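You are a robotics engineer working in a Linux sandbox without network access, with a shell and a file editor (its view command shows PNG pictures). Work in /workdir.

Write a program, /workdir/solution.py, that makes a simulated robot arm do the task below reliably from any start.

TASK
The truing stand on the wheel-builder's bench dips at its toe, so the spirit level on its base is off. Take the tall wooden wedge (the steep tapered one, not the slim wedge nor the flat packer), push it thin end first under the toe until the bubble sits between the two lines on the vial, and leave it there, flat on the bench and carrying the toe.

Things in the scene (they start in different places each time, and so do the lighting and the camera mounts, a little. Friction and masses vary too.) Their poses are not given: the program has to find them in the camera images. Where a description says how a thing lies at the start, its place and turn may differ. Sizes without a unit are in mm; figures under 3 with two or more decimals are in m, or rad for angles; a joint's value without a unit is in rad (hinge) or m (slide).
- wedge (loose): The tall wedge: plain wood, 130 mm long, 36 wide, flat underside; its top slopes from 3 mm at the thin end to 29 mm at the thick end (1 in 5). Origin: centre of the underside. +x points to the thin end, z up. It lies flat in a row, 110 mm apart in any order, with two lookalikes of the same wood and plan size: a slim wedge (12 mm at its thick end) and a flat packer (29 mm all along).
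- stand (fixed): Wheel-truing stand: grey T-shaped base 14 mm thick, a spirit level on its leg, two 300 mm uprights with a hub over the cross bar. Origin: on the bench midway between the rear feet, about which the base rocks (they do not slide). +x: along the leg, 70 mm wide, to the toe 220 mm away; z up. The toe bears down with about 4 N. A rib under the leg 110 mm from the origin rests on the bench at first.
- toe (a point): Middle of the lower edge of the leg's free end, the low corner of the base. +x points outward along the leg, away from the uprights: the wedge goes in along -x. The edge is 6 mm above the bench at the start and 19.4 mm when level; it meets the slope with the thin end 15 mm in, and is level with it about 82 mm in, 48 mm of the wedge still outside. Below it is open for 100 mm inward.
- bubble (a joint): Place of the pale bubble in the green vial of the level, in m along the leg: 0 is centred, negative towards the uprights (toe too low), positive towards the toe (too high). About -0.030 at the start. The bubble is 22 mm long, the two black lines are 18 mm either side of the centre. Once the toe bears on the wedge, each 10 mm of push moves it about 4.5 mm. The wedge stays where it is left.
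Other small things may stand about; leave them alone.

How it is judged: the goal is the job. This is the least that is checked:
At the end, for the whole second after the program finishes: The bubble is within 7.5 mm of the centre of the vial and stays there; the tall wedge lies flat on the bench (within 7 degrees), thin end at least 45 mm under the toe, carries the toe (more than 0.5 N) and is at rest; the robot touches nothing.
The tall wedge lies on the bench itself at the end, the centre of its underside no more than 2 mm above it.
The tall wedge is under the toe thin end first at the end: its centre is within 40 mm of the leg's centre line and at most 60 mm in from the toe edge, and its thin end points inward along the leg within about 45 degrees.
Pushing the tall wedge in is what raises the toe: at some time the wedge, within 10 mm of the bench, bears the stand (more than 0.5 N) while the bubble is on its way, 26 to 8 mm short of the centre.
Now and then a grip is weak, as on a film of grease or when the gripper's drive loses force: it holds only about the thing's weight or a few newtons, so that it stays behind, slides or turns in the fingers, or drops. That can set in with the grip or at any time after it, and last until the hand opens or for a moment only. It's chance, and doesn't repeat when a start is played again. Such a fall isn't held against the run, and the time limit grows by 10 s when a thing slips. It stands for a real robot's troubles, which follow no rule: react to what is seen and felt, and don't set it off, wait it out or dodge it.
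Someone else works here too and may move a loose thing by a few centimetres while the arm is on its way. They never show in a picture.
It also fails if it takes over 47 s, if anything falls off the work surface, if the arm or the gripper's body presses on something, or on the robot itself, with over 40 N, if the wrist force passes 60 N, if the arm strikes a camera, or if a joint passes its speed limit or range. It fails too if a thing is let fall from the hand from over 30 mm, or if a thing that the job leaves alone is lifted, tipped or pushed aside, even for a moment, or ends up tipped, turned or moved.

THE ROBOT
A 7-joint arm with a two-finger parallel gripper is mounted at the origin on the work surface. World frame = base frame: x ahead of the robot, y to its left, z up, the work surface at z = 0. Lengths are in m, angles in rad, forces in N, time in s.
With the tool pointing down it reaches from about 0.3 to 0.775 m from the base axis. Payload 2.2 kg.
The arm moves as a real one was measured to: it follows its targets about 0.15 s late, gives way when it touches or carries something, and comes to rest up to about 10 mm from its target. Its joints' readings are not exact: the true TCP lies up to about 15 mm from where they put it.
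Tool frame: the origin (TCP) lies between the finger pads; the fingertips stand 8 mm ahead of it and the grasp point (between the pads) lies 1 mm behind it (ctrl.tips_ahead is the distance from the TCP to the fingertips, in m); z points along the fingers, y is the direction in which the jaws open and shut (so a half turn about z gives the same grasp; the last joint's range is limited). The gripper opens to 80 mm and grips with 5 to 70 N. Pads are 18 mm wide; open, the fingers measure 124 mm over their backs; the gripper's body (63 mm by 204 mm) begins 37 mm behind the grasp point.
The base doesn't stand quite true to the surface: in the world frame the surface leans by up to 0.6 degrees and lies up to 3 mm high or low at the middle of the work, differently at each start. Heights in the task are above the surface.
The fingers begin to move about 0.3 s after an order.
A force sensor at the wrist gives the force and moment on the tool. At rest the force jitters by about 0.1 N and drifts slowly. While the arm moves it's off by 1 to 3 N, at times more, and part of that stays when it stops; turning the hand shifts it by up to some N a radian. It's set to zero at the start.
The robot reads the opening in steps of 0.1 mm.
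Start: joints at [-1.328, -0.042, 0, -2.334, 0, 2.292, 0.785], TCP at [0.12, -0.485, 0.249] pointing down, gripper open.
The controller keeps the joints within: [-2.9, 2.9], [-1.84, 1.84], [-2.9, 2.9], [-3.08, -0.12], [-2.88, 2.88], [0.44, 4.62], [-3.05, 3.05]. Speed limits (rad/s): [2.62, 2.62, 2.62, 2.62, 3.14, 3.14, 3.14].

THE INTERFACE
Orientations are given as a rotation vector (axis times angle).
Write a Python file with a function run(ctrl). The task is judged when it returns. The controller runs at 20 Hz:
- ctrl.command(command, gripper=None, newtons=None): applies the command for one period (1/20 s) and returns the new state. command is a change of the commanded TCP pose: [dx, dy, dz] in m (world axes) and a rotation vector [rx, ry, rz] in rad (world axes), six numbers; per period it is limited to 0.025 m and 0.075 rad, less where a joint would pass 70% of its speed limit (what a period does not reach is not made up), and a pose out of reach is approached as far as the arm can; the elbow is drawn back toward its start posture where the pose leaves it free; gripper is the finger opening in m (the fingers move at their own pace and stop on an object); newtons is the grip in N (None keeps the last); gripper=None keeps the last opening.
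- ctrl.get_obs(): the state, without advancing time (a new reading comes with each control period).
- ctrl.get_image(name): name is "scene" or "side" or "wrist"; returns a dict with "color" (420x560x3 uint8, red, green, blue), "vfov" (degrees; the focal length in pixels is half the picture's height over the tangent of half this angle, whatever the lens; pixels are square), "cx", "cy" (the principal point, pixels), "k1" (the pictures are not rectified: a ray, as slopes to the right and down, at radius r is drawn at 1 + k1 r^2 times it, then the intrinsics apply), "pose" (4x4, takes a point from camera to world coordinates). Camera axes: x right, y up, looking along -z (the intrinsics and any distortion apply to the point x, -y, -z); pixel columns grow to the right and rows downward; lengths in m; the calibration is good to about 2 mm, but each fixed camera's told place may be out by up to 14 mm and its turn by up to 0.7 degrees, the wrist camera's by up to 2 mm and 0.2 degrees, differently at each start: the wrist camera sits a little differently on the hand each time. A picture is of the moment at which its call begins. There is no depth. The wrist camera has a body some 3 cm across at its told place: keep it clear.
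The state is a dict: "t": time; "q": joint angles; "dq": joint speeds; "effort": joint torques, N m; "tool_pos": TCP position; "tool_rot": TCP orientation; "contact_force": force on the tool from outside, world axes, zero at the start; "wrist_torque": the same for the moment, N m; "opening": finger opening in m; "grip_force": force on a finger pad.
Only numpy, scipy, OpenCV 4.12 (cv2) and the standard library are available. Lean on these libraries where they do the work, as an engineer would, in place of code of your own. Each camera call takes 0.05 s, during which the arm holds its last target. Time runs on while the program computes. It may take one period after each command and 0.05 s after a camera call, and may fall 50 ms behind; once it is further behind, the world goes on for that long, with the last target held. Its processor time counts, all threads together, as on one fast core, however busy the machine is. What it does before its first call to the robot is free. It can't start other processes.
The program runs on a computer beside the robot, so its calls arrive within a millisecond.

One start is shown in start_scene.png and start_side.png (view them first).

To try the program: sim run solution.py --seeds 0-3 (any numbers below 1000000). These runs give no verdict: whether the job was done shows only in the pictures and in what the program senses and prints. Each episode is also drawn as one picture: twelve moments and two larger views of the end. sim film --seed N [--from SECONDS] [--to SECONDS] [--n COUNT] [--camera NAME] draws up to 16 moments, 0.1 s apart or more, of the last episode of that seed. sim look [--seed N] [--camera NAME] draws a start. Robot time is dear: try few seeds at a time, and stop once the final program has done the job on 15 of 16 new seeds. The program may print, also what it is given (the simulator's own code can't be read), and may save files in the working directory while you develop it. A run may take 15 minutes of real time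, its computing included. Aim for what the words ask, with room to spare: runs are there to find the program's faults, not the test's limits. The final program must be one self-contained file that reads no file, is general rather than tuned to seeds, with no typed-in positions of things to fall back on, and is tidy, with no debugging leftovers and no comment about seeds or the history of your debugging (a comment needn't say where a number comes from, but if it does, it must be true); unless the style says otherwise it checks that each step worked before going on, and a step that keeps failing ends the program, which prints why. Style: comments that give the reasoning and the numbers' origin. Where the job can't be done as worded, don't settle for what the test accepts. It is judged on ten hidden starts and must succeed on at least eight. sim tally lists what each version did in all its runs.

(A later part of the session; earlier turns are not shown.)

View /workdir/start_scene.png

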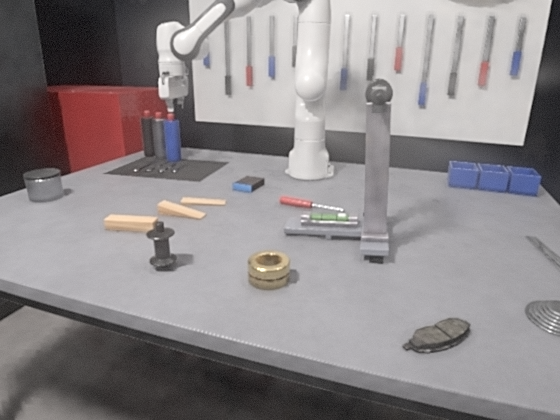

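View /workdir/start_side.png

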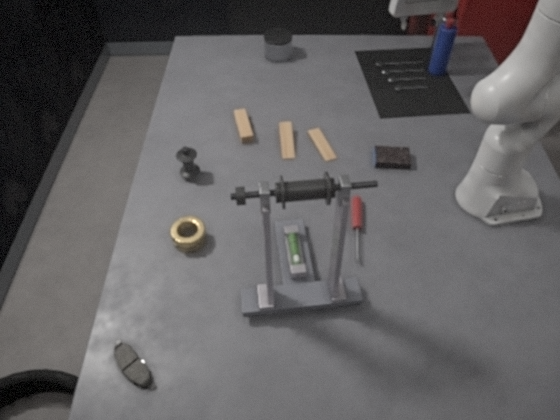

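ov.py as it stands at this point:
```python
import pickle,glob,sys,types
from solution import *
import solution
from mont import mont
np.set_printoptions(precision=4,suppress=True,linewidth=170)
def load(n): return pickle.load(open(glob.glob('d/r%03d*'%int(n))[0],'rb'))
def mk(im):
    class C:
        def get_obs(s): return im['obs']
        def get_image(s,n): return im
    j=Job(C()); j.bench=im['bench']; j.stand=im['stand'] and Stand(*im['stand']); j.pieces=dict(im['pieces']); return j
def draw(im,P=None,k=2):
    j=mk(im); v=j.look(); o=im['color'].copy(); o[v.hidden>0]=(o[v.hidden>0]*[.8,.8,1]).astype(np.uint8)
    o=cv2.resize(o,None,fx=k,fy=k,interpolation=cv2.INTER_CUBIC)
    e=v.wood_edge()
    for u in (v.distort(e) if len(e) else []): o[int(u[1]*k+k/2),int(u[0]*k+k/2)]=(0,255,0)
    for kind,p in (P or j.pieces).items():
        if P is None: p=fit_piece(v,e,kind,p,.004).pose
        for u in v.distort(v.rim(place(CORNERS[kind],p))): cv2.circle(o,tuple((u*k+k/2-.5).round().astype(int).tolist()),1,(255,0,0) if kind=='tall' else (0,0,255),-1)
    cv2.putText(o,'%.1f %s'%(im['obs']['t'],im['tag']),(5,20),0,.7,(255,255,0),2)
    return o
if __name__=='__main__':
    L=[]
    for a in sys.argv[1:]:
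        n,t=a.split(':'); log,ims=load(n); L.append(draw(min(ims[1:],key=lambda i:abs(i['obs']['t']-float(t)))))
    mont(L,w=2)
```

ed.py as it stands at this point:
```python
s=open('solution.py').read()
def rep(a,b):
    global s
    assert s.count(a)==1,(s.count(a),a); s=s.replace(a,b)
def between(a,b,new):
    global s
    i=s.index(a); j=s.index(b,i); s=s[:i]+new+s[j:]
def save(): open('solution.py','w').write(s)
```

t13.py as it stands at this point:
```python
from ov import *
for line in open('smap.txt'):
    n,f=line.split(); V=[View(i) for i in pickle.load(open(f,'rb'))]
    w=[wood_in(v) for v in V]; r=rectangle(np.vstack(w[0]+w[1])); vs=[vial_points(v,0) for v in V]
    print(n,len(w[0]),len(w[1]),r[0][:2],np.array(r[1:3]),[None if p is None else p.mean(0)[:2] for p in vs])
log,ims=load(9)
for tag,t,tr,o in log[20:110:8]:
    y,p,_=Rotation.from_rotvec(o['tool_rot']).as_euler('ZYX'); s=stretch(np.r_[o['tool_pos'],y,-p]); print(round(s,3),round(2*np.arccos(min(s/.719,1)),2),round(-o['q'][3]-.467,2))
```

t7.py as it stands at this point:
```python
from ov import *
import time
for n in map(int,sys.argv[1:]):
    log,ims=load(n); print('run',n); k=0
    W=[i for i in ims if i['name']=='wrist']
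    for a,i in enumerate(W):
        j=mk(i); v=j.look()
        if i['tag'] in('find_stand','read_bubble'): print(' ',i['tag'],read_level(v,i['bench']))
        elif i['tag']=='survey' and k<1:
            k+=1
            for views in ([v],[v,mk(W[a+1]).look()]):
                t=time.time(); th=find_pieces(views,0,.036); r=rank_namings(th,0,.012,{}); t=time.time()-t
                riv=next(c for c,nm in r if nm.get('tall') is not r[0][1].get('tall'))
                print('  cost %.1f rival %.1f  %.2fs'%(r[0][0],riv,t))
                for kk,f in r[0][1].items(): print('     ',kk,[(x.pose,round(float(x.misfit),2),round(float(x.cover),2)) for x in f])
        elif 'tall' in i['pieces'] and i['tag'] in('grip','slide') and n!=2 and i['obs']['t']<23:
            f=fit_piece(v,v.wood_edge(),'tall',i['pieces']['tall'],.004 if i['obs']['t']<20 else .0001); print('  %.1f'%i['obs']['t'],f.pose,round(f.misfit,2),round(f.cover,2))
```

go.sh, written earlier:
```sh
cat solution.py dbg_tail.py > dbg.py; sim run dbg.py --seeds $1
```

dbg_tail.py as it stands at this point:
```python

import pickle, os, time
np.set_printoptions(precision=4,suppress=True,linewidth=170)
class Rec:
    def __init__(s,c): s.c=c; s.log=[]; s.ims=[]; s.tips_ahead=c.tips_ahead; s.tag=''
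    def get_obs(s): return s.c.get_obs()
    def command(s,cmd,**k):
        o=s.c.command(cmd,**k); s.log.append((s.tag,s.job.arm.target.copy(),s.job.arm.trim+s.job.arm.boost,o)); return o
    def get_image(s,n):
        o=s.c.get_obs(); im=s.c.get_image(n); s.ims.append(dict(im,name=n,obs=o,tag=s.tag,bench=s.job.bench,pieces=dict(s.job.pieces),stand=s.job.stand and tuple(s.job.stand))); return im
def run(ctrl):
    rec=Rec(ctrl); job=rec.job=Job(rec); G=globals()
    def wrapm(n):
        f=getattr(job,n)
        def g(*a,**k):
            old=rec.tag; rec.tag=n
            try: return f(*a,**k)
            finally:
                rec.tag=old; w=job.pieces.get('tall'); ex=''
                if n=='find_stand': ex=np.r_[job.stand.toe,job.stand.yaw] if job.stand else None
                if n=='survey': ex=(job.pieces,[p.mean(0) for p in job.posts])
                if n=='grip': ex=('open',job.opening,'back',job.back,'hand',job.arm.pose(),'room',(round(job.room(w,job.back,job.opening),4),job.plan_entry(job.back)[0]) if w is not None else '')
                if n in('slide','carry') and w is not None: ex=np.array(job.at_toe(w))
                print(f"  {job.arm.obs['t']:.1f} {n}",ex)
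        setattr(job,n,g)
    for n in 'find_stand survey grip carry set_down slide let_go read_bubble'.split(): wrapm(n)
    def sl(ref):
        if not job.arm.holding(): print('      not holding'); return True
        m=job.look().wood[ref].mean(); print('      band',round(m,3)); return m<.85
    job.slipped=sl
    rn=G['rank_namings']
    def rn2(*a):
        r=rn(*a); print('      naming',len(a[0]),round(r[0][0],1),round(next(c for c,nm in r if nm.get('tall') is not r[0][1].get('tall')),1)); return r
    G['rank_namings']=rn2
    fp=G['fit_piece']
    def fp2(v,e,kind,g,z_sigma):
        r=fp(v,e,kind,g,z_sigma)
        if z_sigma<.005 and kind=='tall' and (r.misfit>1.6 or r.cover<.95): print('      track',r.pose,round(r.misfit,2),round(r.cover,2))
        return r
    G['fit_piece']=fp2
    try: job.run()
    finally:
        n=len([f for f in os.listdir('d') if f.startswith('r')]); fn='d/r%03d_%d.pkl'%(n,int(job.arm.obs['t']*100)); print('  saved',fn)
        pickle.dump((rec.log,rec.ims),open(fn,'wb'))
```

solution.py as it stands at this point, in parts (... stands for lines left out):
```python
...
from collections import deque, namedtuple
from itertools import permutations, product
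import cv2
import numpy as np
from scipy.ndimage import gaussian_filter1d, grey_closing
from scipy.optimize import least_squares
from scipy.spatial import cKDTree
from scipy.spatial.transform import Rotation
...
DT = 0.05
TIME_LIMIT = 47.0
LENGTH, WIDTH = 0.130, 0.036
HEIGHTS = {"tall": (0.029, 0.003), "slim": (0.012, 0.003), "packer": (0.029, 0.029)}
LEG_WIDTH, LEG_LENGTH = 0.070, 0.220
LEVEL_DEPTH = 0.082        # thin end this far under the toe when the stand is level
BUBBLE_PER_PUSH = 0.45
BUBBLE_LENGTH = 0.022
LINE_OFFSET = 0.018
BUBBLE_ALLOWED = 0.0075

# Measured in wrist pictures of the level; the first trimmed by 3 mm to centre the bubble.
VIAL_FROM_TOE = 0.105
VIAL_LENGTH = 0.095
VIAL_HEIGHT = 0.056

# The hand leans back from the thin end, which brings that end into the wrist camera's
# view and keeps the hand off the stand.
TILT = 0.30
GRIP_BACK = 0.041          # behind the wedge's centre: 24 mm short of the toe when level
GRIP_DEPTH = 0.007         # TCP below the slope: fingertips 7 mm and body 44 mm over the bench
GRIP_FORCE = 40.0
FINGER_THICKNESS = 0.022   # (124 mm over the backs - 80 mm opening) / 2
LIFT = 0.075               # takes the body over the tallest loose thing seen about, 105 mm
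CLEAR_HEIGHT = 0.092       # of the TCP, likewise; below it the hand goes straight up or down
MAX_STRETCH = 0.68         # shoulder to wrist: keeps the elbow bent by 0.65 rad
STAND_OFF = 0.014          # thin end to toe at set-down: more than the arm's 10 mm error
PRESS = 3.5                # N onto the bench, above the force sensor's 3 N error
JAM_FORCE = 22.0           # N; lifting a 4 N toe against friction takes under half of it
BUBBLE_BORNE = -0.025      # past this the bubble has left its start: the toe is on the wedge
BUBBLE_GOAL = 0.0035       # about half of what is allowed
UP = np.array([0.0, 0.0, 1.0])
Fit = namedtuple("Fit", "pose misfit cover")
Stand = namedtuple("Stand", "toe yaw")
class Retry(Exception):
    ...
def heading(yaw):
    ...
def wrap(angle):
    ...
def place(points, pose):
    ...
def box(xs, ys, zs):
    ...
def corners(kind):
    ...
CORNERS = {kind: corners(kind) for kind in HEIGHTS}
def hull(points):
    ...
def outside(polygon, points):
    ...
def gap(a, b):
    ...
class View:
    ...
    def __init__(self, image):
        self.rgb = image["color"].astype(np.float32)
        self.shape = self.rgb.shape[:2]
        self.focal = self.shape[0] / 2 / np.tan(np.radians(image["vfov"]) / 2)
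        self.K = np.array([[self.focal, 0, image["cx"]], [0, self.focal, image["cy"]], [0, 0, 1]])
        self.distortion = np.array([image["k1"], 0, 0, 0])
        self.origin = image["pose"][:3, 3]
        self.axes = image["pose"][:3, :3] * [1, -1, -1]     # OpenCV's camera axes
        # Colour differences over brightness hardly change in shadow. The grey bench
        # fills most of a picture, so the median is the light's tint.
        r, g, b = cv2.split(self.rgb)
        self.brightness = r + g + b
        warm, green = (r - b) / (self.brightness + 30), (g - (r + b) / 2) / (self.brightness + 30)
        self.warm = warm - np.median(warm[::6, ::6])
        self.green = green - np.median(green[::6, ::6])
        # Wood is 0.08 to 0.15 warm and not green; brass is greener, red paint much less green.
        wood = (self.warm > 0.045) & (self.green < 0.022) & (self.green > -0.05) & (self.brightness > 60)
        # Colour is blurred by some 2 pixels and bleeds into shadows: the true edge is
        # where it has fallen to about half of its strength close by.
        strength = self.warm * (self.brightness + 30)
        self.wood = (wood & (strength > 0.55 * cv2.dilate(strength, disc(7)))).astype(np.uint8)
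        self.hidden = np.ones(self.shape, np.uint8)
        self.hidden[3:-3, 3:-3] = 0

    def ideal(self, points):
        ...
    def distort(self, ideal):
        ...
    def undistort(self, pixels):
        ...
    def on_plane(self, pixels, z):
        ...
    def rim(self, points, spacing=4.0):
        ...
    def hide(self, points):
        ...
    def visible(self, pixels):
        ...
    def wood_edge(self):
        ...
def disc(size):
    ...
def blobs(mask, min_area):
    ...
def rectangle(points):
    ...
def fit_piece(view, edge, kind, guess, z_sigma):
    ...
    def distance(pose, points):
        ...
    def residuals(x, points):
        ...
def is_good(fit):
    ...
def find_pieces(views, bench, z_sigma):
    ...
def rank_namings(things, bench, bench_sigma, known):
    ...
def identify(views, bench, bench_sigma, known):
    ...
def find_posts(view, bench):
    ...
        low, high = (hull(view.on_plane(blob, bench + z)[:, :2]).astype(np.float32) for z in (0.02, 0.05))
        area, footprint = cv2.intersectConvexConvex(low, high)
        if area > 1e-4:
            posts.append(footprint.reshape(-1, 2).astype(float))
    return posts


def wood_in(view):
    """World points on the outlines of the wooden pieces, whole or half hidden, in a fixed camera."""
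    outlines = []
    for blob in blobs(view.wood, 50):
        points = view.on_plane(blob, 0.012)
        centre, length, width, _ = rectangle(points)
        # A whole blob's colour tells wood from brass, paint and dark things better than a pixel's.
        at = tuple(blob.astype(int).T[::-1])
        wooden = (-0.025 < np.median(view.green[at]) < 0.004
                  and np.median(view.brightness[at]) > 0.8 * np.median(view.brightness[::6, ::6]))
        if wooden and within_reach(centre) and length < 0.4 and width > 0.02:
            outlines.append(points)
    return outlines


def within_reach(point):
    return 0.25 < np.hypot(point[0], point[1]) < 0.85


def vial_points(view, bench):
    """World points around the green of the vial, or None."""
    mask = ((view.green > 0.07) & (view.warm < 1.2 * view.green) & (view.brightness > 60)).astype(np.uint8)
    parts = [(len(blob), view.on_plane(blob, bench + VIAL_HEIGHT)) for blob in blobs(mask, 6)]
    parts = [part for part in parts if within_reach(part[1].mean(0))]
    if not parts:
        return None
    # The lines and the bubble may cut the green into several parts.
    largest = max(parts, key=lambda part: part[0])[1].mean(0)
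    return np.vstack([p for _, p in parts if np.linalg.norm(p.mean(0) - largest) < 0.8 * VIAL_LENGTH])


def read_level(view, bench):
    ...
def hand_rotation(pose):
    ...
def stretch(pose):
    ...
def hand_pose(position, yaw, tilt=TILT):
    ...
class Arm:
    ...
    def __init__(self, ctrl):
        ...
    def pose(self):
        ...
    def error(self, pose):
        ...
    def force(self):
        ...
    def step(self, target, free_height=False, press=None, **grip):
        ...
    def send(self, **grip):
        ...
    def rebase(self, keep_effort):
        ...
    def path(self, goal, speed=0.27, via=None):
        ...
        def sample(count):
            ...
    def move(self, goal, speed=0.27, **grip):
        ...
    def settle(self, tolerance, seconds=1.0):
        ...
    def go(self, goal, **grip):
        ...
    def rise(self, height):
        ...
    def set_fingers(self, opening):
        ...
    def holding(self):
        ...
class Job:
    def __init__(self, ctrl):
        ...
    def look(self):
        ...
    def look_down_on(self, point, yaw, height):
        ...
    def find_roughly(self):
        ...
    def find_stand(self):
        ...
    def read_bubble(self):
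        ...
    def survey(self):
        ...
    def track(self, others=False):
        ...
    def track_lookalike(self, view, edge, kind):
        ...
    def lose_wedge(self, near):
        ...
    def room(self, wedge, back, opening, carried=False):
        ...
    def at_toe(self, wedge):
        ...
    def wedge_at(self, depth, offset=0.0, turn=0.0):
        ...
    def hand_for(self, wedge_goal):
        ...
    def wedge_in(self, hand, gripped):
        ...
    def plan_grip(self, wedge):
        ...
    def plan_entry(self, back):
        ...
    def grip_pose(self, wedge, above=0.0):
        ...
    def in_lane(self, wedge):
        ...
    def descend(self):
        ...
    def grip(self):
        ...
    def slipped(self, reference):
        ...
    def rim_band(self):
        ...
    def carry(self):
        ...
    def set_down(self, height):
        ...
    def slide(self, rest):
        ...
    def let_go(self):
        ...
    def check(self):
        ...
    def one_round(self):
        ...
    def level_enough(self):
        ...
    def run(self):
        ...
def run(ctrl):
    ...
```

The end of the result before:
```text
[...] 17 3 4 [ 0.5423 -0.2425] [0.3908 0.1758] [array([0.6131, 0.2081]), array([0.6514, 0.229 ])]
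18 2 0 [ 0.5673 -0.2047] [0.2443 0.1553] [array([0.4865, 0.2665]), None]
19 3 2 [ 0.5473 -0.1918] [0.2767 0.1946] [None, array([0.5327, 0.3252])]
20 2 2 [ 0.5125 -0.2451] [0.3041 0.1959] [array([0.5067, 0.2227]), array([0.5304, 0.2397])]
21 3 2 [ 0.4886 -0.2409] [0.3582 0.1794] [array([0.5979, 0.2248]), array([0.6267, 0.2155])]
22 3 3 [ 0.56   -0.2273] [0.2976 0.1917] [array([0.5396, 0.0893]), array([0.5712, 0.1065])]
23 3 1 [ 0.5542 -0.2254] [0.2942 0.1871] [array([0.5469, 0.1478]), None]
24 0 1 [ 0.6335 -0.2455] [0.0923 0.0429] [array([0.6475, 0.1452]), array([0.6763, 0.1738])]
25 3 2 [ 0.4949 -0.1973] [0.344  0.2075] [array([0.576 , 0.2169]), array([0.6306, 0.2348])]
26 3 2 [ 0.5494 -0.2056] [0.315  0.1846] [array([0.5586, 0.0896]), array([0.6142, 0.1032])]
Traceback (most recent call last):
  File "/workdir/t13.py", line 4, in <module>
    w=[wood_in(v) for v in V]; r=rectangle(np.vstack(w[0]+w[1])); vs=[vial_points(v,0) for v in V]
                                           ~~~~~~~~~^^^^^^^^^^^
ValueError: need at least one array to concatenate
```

```bash
cd /workdir; cat > t14.py <<'E'
from ov import *
np.set_printoptions(precision=3)
L=[]
for line in open('smap.txt'):
    n,f=line.split(); V=[View(i) for i in pickle.load(open(f,'rb'))]
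    out=[]
    for v in V:
        g=cv2.GaussianBlur(v.green*(v.brightness>150),(3,3),0); y,x=np.unravel_index(g.argmax(),g.shape)
        out.append((round(float(g.max()),3),round(float(v.warm[y,x]),3),int((v.green[y-20:y+20,x-30:x+30]>.04).sum()),v.on_plane([[x,y]],.05)[0,:2]))
    print(n,out)
    if n in('24','27','18','11'):
        for v in V:
            for b in blobs(v.wood,50):
                at=tuple(b.astype(int).T[::-1]); r=rectangle(v.on_plane(b,.012))
                if within_reach(r[0]): print('      ',r[0][:2],np.array(r[1:3]),np.array([np.median(v.green[at]),np.median(v.warm[at]),np.median(v.brightness[at])/np.median(v.brightness)]))
        for v in V:
            o=v.rgb.astype(np.uint8); o[v.wood>0]=(255,0,255); L.append(o)
mont(L,w=4)
E
python3 t14.py
```

View /workdir/m.png

```text
3 [(0.118, 0.053, 163, array([0.646, 0.121])), (0.1, 0.038, 270, array([0.677, 0.14 ]))]
4 [(0.087, 0.041, 169, array([0.585, 0.159])), (0.06, 0.026, 98, array([0.563, 0.149]))]
5 [(0.111, 0.044, 219, array([0.573, 0.217])), (0.099, 0.034, 213, array([0.581, 0.219]))]
6 [(0.105, 0.041, 189, array([0.517, 0.168])), (0.059, 0.026, 102, array([0.535, 0.16 ]))]
7 [(0.111, 0.044, 217, array([0.601, 0.173])), (0.095, 0.039, 269, array([0.595, 0.158]))]
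8 [(0.075, 0.032, 140, array([0.48 , 0.186])), (0.06, 0.021, 139, array([0.541, 0.187]))]
9 [(0.094, 0.029, 179, array([0.604, 0.286])), (0.09, 0.032, 201, array([0.636, 0.245]))]
10 [(0.084, 0.032, 142, array([0.513, 0.124])), (0.062, 0.022, 118, array([0.531, 0.128]))]
11 [(0.071, 0.03, 125, array([0.466, 0.091])), (0.076, 0.033, 91, array([0.474, 0.106]))]
       [0.782 0.121] [0.112 0.082] [0.01  0.065 0.92 ]
       [ 0.629 -0.246] [0.106 0.04 ] [-0.005  0.068  1.054]
       [ 0.447 -0.256] [0.161 0.041] [-0.005  0.071  1.179]
       [ 0.536 -0.267] [0.143 0.039] [-0.005  0.07   1.057]
       [0.782 0.102] [0.084 0.021] [0.019 0.086 0.833]
       [0.706 0.102] [0.034 0.026] [0.02  0.179 0.796]
       [ 0.575 -0.247] [0.24  0.116] [-0.001  0.07   0.784]
       [ 0.442 -0.268] [0.181 0.077] [-0.002  0.061  1.225]
12 [(0.077, 0.036, 147, array([0.439, 0.313])), (0.079, 0.033, 172, array([0.489, 0.298]))]
13 [(0.104, 0.044, 167, array([0.579, 0.12 ])), (0.088, 0.031, 176, array([0.608, 0.109]))]
14 [(0.086, 0.023, 198, array([0.584, 0.233])), (0.075, 0.02, 227, array([0.594, 0.277]))]
15 [(0.09, 0.035, 145, array([0.48 , 0.215])), (0.057, 0.022, 126, array([0.53 , 0.194]))]
16 [(0.063, 0.028, 126, array([0.489, 0.31 ])), (0.083, 0.03, 184, array([0.53 , 0.325]))]
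17 [(0.113, 0.048, 233, array([0.614, 0.214])), (0.09, 0.031, 204, array([0.642, 0.196]))]
18 [(0.104, 0.04, 230, array([0.486, 0.256])), (0.061, 0.022, 101, array([0.536, 0.254]))]
       [0.767 0.14 ] [0.11  0.082] [0.014 0.076 1.04 ]
       [ 0.647 -0.176] [0.158 0.038] [0.003 0.071 0.935]
       [ 0.394 -0.208] [0.139 0.038] [0.004 0.062 1.337]
       [ 0.501 -0.236] [0.153 0.042] [0.004 0.065 1.046]
       [0.756 0.136] [0.149 0.081] [0.015 0.065 1.156]
       [ 0.677 -0.182] [0.173 0.065] [0.004 0.057 1.036]
       [ 0.493 -0.223] [0.161 0.145] [0.005 0.055 1.015]
       [-0.443 -0.602] [0.731 0.306] [-0.033  0.05   0.2  ]
19 [(0.073, 0.025, 157, array([0.529, 0.336])), (0.086, 0.03, 194, array([0.513, 0.31 ]))]
20 [(0.094, 0.035, 205, array([0.507, 0.2  ])), (0.087, 0.031, 180, array([0.516, 0.238]))]
21 [(0.106, 0.037, 153, array([0.599, 0.228])), (0.104, 0.042, 278, array([0.615, 0.197]))]
22 [(0.094, 0.037, 151, array([0.54 , 0.095])), (0.085, 0.03, 219, array([0.563, 0.094]))]
23 [(0.097, 0.036, 148, array([0.55 , 0.158])), (0.072, 0.027, 175, array([0.568, 0.167]))]
24 [(0.108, 0.043, 166, array([0.649, 0.149])), (0.096, 0.03, 261, array([0.667, 0.154]))]
       [ 0.228 -0.154] [0.085 0.076] [-0.015  0.048  0.431]
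       [ 0.519 -0.187] [0.157 0.038] [0.006 0.07  1.189]
       [ 0.454 -0.223] [0.14  0.038] [0.006 0.068 1.216]
       [ 0.638 -0.215] [0.163 0.038] [0.005 0.073 1.223]
       [ 0.644 -0.14 ] [0.05  0.046] [0.005 0.061 1.196]
       [ 0.634 -0.246] [0.092 0.043] [0.004 0.065 1.089]
       [ 0.51  -0.182] [0.193 0.108] [0.005 0.06  1.088]
       [-0.497 -0.314] [0.653 0.151] [-0.039  0.081  0.167]
25 [(0.08, 0.032, 149, array([0.578, 0.229])), (0.08, 0.034, 226, array([0.615, 0.241]))]
26 [(0.102, 0.037, 140, array([0.557, 0.094])), (0.089, 0.03, 173, array([0.605, 0.08 ]))]
27 [(0.117, 0.048, 277, array([0.517, 0.279])), (0.078, 0.03, 230, array([0.574, 0.324]))]
       [0.761 0.126] [0.111 0.075] [0.018 0.087 1.058]
       [ 0.207 -0.141] [0.077 0.065] [-0.012  0.047  0.464]
       [ 0.424 -0.251] [0.139 0.039] [0.005 0.074 1.149]
       [ 0.633 -0.231] [0.16 0.04] [0.005 0.074 1.211]
       [ 0.554 -0.247] [0.156 0.04 ] [0.005 0.076 0.948]
       [0.76  0.137] [0.148 0.081] [0.02  0.098 0.919]
       [ 0.585 -0.228] [0.244 0.155] [0.004 0.064 1.081]
```

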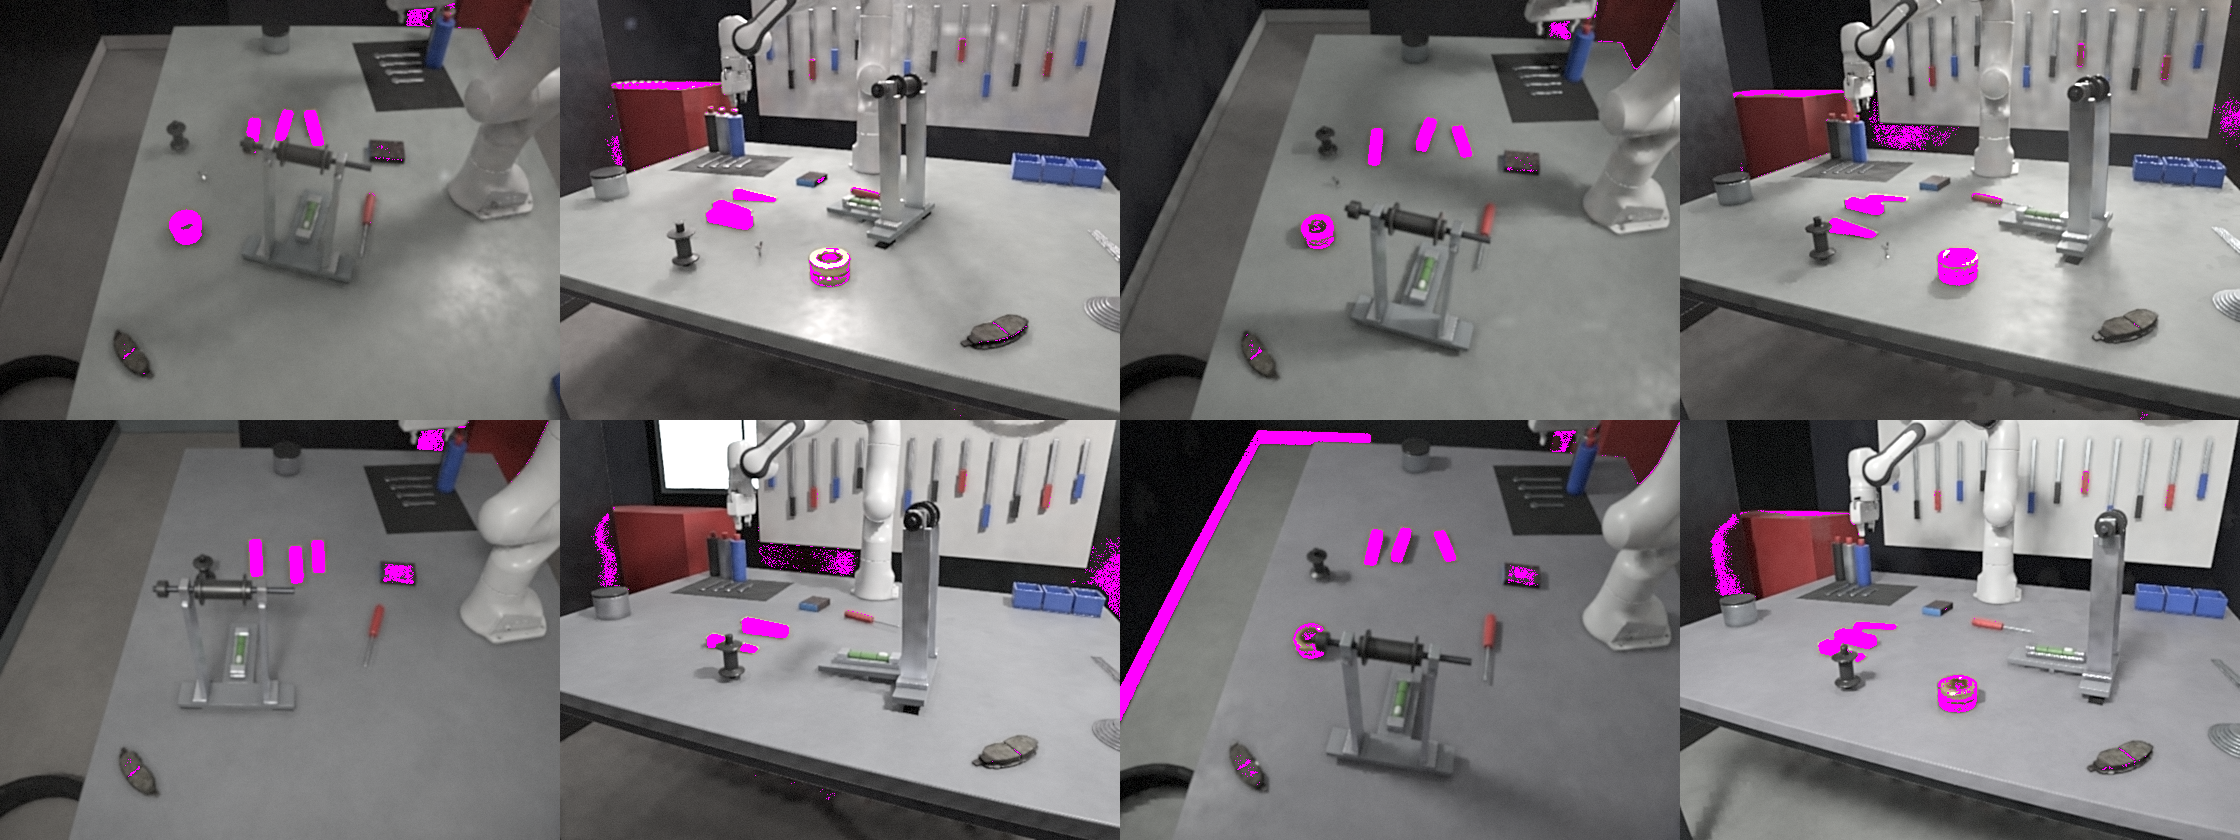

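```bash
cd /workdir; python3 - <<'E'
from ed import *
between("        # Wood is 0.08","        # Colour is blurred",'''        # Wood is 0.08 to 0.15 warm and hardly green; the vial is far greener, red paint far less.
        wood = (self.warm > 0.04) & (np.abs(self.green) < 0.3 * self.warm) & (self.brightness > 60)
''')
between("def wood_in(","def within_reach(",'''def wood_in(view):
    """World points on the outlines of the wooden pieces, whole or half hidden, in a fixed camera."""
    found = []
    for blob in blobs(view.wood, 50):
        points = view.on_plane(blob, 0.012)
        centre, length, width, _ = rectangle(points)
        at = tuple(blob.astype(int).T[::-1])
        hue = np.median(view.green[at] / view.warm[at])
        bright = np.median(view.brightness[at]) > 0.65 * np.median(view.brightness[::6, ::6])
        if bright and -0.17 < hue < 0.17 and within_reach(centre) and 0.06 < length < 0.4 and width > 0.025:
            found.append((hue, points))
    # The hue of wood shifts with the light, but that of brass was always 0.1 or more above it.
    return [points for hue, points in found if hue < min(h for h, _ in found) + 0.06]


''')
between("    mask = ((view.green > 0.07)","    parts = [(len",'''    # From afar the thin vial's colour is washed out, so go by the greenest there is.
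    green = np.where((view.warm < 1.2 * view.green) & (view.brightness > 90), view.green, 0)
    mask = (green > np.clip(0.6 * cv2.blur(green, (5, 5)).max(), 0.035, 0.07)).astype(np.uint8)
''')
save()
E
python3 t13.py; python3 t7.py 4 5 6 7 8 10 | grep -E "run|cost|stand|bubble"
```

```text
3 3 3 [ 0.562  -0.2107] [0.3332 0.2166] [array([0.6451, 0.1118]), array([0.686 , 0.1333])]
4 3 3 [ 0.4875 -0.2059] [0.351  0.1832] [array([0.5817, 0.1519]), array([0.5744, 0.1479])]
5 3 2 [ 0.5549 -0.2093] [0.2698 0.198 ] [array([0.5702, 0.2124]), array([0.591 , 0.2095])]
6 3 3 [ 0.5325 -0.2265] [0.3307 0.2316] [array([0.5174, 0.1786]), array([0.544 , 0.1793])]
7 3 1 [ 0.5365 -0.2196] [0.2325 0.1723] [array([0.6002, 0.1661]), array([0.6071, 0.1775])]
8 3 2 [ 0.5395 -0.2497] [0.3367 0.2258] [array([0.4808, 0.1784]), array([0.5444, 0.2136])]
9 3 2 [ 0.5215 -0.1868] [0.2862 0.1926] [array([0.605 , 0.2839]), array([0.6328, 0.2773])]
10 3 3 [ 0.5184 -0.1845] [0.2694 0.1717] [array([0.5119, 0.1207]), array([0.5473, 0.1265])]
11 3 2 [ 0.5155 -0.2521] [0.2944 0.1775] [array([0.4663, 0.1031]), array([0.4852, 0.1083])]
12 3 2 [ 0.5225 -0.2247] [0.2878 0.2131] [array([0.4383, 0.2995]), array([0.4975, 0.3143])]
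13 3 3 [ 0.5401 -0.23  ] [0.3018 0.2154] [array([0.5779, 0.117 ]), array([0.6166, 0.1399])]
14 3 1 [ 0.5591 -0.2066] [0.2803 0.1811] [array([0.5835, 0.2548]), array([0.607 , 0.2746])]
15 3 2 [ 0.5442 -0.2021] [0.3557 0.2186] [array([0.4778, 0.2046]), array([0.5391, 0.2079])]
16 3 2 [ 0.554 -0.192] [0.3203 0.2043] [array([0.4847, 0.2989]), array([0.5412, 0.3305])]
17 3 2 [ 0.5305 -0.2427] [0.3672 0.1758] [array([0.6133, 0.208 ]), array([0.6493, 0.2281])]
18 3 2 [ 0.5452 -0.2083] [0.3387 0.189 ] [array([0.4862, 0.2669]), array([0.547 , 0.2696])]
19 3 2 [ 0.5473 -0.1918] [0.2767 0.1946] [array([0.5284, 0.3225]), array([0.5276, 0.3256])]
20 3 2 [ 0.5125 -0.2451] [0.3042 0.1959] [array([0.5059, 0.2222]), array([0.5262, 0.2409])]
21 3 2 [ 0.4886 -0.2409] [0.3582 0.1794] [array([0.5977, 0.225 ]), array([0.6257, 0.2147])]
22 3 3 [ 0.5589 -0.2269] [0.3    0.1917] [array([0.5402, 0.09  ]), array([0.569 , 0.1134])]
23 3 2 [ 0.5405 -0.2399] [0.2844 0.2379] [array([0.547 , 0.1464]), array([0.5765, 0.1662])]
24 3 2 [ 0.5579 -0.1923] [0.2426 0.2049] [array([0.6476, 0.145 ]), array([0.6749, 0.1744])]
25 3 2 [ 0.4949 -0.1973] [0.344  0.2075] [array([0.578, 0.217]), array([0.6222, 0.2252])]
26 3 3 [ 0.5349 -0.2037] [0.3443 0.1846] [array([0.5585, 0.0888]), array([0.6097, 0.112 ])]
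27 3 1 [ 0.5528 -0.2396] [0.3105 0.1721] [array([0.5177, 0.2891]), array([0.5823, 0.3059])]
0.383 2.02 2.03
0.34 2.16 2.17
0.313 2.24 2.25
0.313 2.24 2.24
0.356 2.1 2.11
0.41 1.93 1.94
0.452 1.78 1.8
0.471 1.71 1.72
0.477 1.69 1.69
0.541 1.44 1.46
0.645 0.91 0.95
0.693 0.54 0.43
run 4
  find_stand (array([0.5066, 0.2716, 0.0637]), np.float64(1.8223712233132296), np.float64(0.03))
  cost 25.2 rival 66.1  0.18s
  cost 42.3 rival 229.4  0.31s
  read_bubble (array([0.5068, 0.2753, 0.0679]), np.float64(1.83252033049044), np.float64(0.00023841059602649006))
run 5
  find_stand (array([0.5946, 0.1547, 0.065 ]), np.float64(1.3445892880163293), np.float64(0.029801324503311258))
  cost 31.1 rival 85.4  0.15s
  cost 50.1 rival 175.7  0.32s
  read_bubble (array([0.5963, 0.1596, 0.0698]), np.float64(1.3519678421325028), np.float64(0.0005960264900662252))
run 6
  find_stand (array([0.5229, 0.1757, 0.0674]), np.float64(1.5101197966249127), np.float64(0.02964705882352941))
  cost 53.4 rival 99.8  0.16s
  cost 75.3 rival 202.0  0.30s
  read_bubble (array([0.5232, 0.1804, 0.071 ]), np.float64(1.509406202610826), np.float64(0.0007152317880794702))
run 7
  find_stand (array([0.579 , 0.2146, 0.065 ]), np.float64(1.4387504083621518), np.float64(0.030039735099337748))
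  cost 79.7 rival 124.9  0.15s
  cost 121.9 rival 228.0  0.29s
  read_bubble (array([0.5807, 0.2195, 0.0679]), np.float64(1.4520777985632898), np.float64(0.0017532467532467531))
run 8
  find_stand (array([0.579 , 0.2146, 0.065 ]), np.float64(1.4387504083621518), np.float64(0.030039735099337748))
  cost 90.2 rival 117.8  0.15s
  cost 135.0 rival 228.8  0.29s
  read_bubble (array([0.5806, 0.2197, 0.068 ]), np.float64(1.4555576180016419), np.float64(0.000935064935064935))
run 10
  find_stand (array([0.5581, 0.0804, 0.0599]), np.float64(1.6967840697351724), np.float64(0.029877551020408163))
  cost 29.2 rival 61.7  0.09s
  cost 50.5 rival 186.2  0.20s
  read_bubble (array([0.5565, 0.0854, 0.0639]), np.float64(1.696042970260452), np.float64(0.0033825503355704696))
```

```bash
cd /workdir; python3 - <<'E'
from ed import *
rep("trimmed by 3 mm to centre the bubble.\nVIAL_FROM_TOE = 0.105","trimmed by 5 mm to centre the bubble.\nVIAL_FROM_TOE = 0.103")
save()
d=open('dbg_tail.py').read()
d=d.replace("job.plan_entry(job.back)[0])","round(job.plan_entry(job.back)[0],4),np.array(job.at_toe(job.plan_entry(job.back)[1])))")
open('dbg_tail.py','w').write(d)
E
sh go.sh 22,17,24,8 | sed 's/np.float64//g; s/array//g'
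```

```text
seed 22: ran (23.75 s, 0.3 s of it while the program computed)
  peaks (forces smoothed over 0.04 s; joint_speed as a share of its limit): {'wrist_N': 9.22, 'joint_speed': 0.38}
  printed:
      3.8 find_stand [ 0.5579 -0.0127  0.0612  1.6584]
          naming 3 37.9 172.6
      6.5 survey ({'packer': ([ 0.6503, -0.2843,  0.0049,  1.7775]), 'tall': ([ 0.5321, -0.2239,  0.0002,  1.4001]), 'slim': ([ 0.4396, -0.211 ,  0.0028,  1.401 ])}, [([ 0.8081, -0.1186]), ([ 0.266, -0.173])])
      11.5 grip ('open', 0.066, 'back', 0.041, 'hand', ([ 0.5267, -0.2627,  0.0199,  1.3975,  0.3003]), 'room', ((0.0219), (0.054), ([-0.014,  0.   ,  0.   ])))
          band 1.0
          band 1.0
      16.2 set_down 
      16.2 carry [-0.0149  0.0002  0.0026]
      19.2 slide [0.082  0.0002 0.0005]
      21.4 let_go 
      22.4 read_bubble 
    At 22.4 s the bubble is +0.6 mm from the centre.
    Done: the stand is level.
      saved d/r011_2240.pkl
seed 17: ran (43.15 s, 0.5 s of it while the program computed)
  peaks (forces smoothed over 0.04 s; joint_speed as a share of its limit): {'wrist_N': 5.29, 'joint_speed': 0.42}
  printed:
      3.5 find_stand [0.6157 0.1182 0.0686 1.4942]
          naming 3 73.8 221.0
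      6.7 survey ({'packer': ([ 0.3913, -0.2462,  0.0041,  1.6153]), 'tall': ([ 0.5205, -0.2439,  0.0067,  1.6759]), 'slim': ([ 0.6831, -0.2475,  0.0054,  1.2598])}, [([ 0.7586, -0.191 ]), ([ 0.2525, -0.1564])])
      11.7 grip ('open', 0.066, 'back', 0.041, 'hand', ([ 0.5262, -0.2818,  0.021 ,  1.6572,  0.2978]), 'room', ((0.0563), (0.0702), ([-0.014,  0.   ,  0.   ])))
          band 0.461
      15.1 set_down 
      15.1 carry [-0.301   0.0773  0.1664]
      17.1 let_go 
    At 17.1 s the wedge slipped in the fingers.
      21.5 grip ('open', 0.066, 'back', 0.041, 'hand', ([ 0.5265, -0.2834,  0.0203,  1.645 ,  0.3001]), 'room', ((0.0575), (0.0702), ([-0.014,  0.   ,  0.   ])))
          not holding
      23.1 set_down 
      23.1 carry 
      23.1 let_go 
    At 23.1 s the wedge slipped in the fingers.
          naming 3 108.1 233.2
      25.2 survey ({'packer': ([ 0.3914, -0.2464,  0.0079,  4.7635]), 'slim': ([ 0.6834, -0.2476,  0.0046,  1.2606]), 'tall': ([ 0.5303, -0.2476,  0.0072,  1.6626])}, [([ 0.7586, -0.191 ]), ([ 0.2525, -0.1564])])
      30.1 grip ('open', 0.066, 'back', 0.041, 'hand', ([ 0.5356, -0.2858,  0.0206,  1.6419,  0.2979]), 'room', ((0.0555), (0.0702), ([-0.014,  0.   ,  0.   ])))
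          band 1.0
          band 1.0
      35.6 set_down 
      35.6 carry [-0.0141 -0.0004  0.0005]
      38.6 slide [ 0.0817 -0.0001 -0.0003]
      40.8 let_go 
      41.8 read_bubble 
    At 41.8 s the bubble is -0.2 mm from the centre.
    Done: the stand is level.
      saved d/r014_4180.pkl
seed 24: ran (25.19 s, 0.29 s of it while the program computed)
  peaks (forces smoothed over 0.04 s; joint_speed as a share of its limit): {'wrist_N': 6.05, 'joint_speed': 0.47}; upsets: ['wedge was moved 35 mm at 2.2 s']
  printed:
      3.5 find_stand [0.6489 0.0541 0.0662 1.5758]
          naming 3 91.9 194.1
      6.3 survey ({'slim': ([ 0.4469, -0.2312,  0.0057,  1.5845]), 'tall': ([ 0.5981, -0.2238,  0.0066,  1.6767]), 'packer': ([ 0.512 , -0.1828,  0.0016,  4.765 ])}, [([ 0.765 , -0.1278]), ([ 0.2854, -0.1906])])
      11.5 grip ('open', 0.066, 'back', 0.041, 'hand', ([ 0.604 , -0.2636,  0.0208,  1.6683,  0.2983]), 'room', ((0.0123), (0.017), ([-0.0167,  0.012 , -0.15  ])))
          band 1.0
          band 1.0
      16.4 set_down 
      16.4 carry [-0.0166  0.0114 -0.1487]
      20.7 slide [ 0.0832 -0.0008 -0.0029]
      22.8 let_go 
      23.8 read_bubble 
    At 23.8 s the bubble is -0.2 mm from the centre.
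    Done: the stand is level.
      saved d/r012_2384.pkl
seed 8: ran (25.64 s, 0.24 s of it while the program computed)
  peaks (forces smoothed over 0.04 s; joint_speed as a share of its limit): {'wrist_N': 10.31, 'joint_speed': 0.38}; upsets: ['wedge was moved 16 mm at 7.9 s']
  printed:
      3.9 find_stand [0.5054 0.0979 0.0637 1.7388]
          naming 3 27.7 111.5
      7.1 survey ({'slim': ([ 0.5589, -0.2829,  0.004 ,  1.6952]), 'tall': ([ 0.635 , -0.2118,  0.0003,  1.4228]), 'packer': ([ 0.4054, -0.2383,  0.0021,  4.7244])}, [([ 0.2691, -0.1811])])
      12.1 grip ('open', 0.06, 'back', 0.041, 'hand', ([ 0.6387, -0.237 ,  0.021 ,  1.41  ,  0.2997]), 'room', ((0.0104), (0.1099), ([-0.014, -0.   ,  0.   ])))
          band 1.0
          band 1.0
      18.1 set_down 
      18.1 carry [-0.0139 -0.0004  0.0005]
      21.1 slide [ 0.0815  0.0001 -0.0001]
      23.3 let_go 
      24.3 read_bubble 
    At 24.3 s the bubble is +0.4 mm from the centre.
    Done: the stand is level.
      saved d/r013_2429.pkl
seed 8 drawn, picture: /workdir/pics/film_66_8.png
seed 17 drawn, picture: /workdir/pics/film_66_17.png
seed 22 drawn, picture: /workdir/pics/film_66_22.png
seed 24 drawn, picture: /workdir/pics/film_66_24.png
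4 run
```

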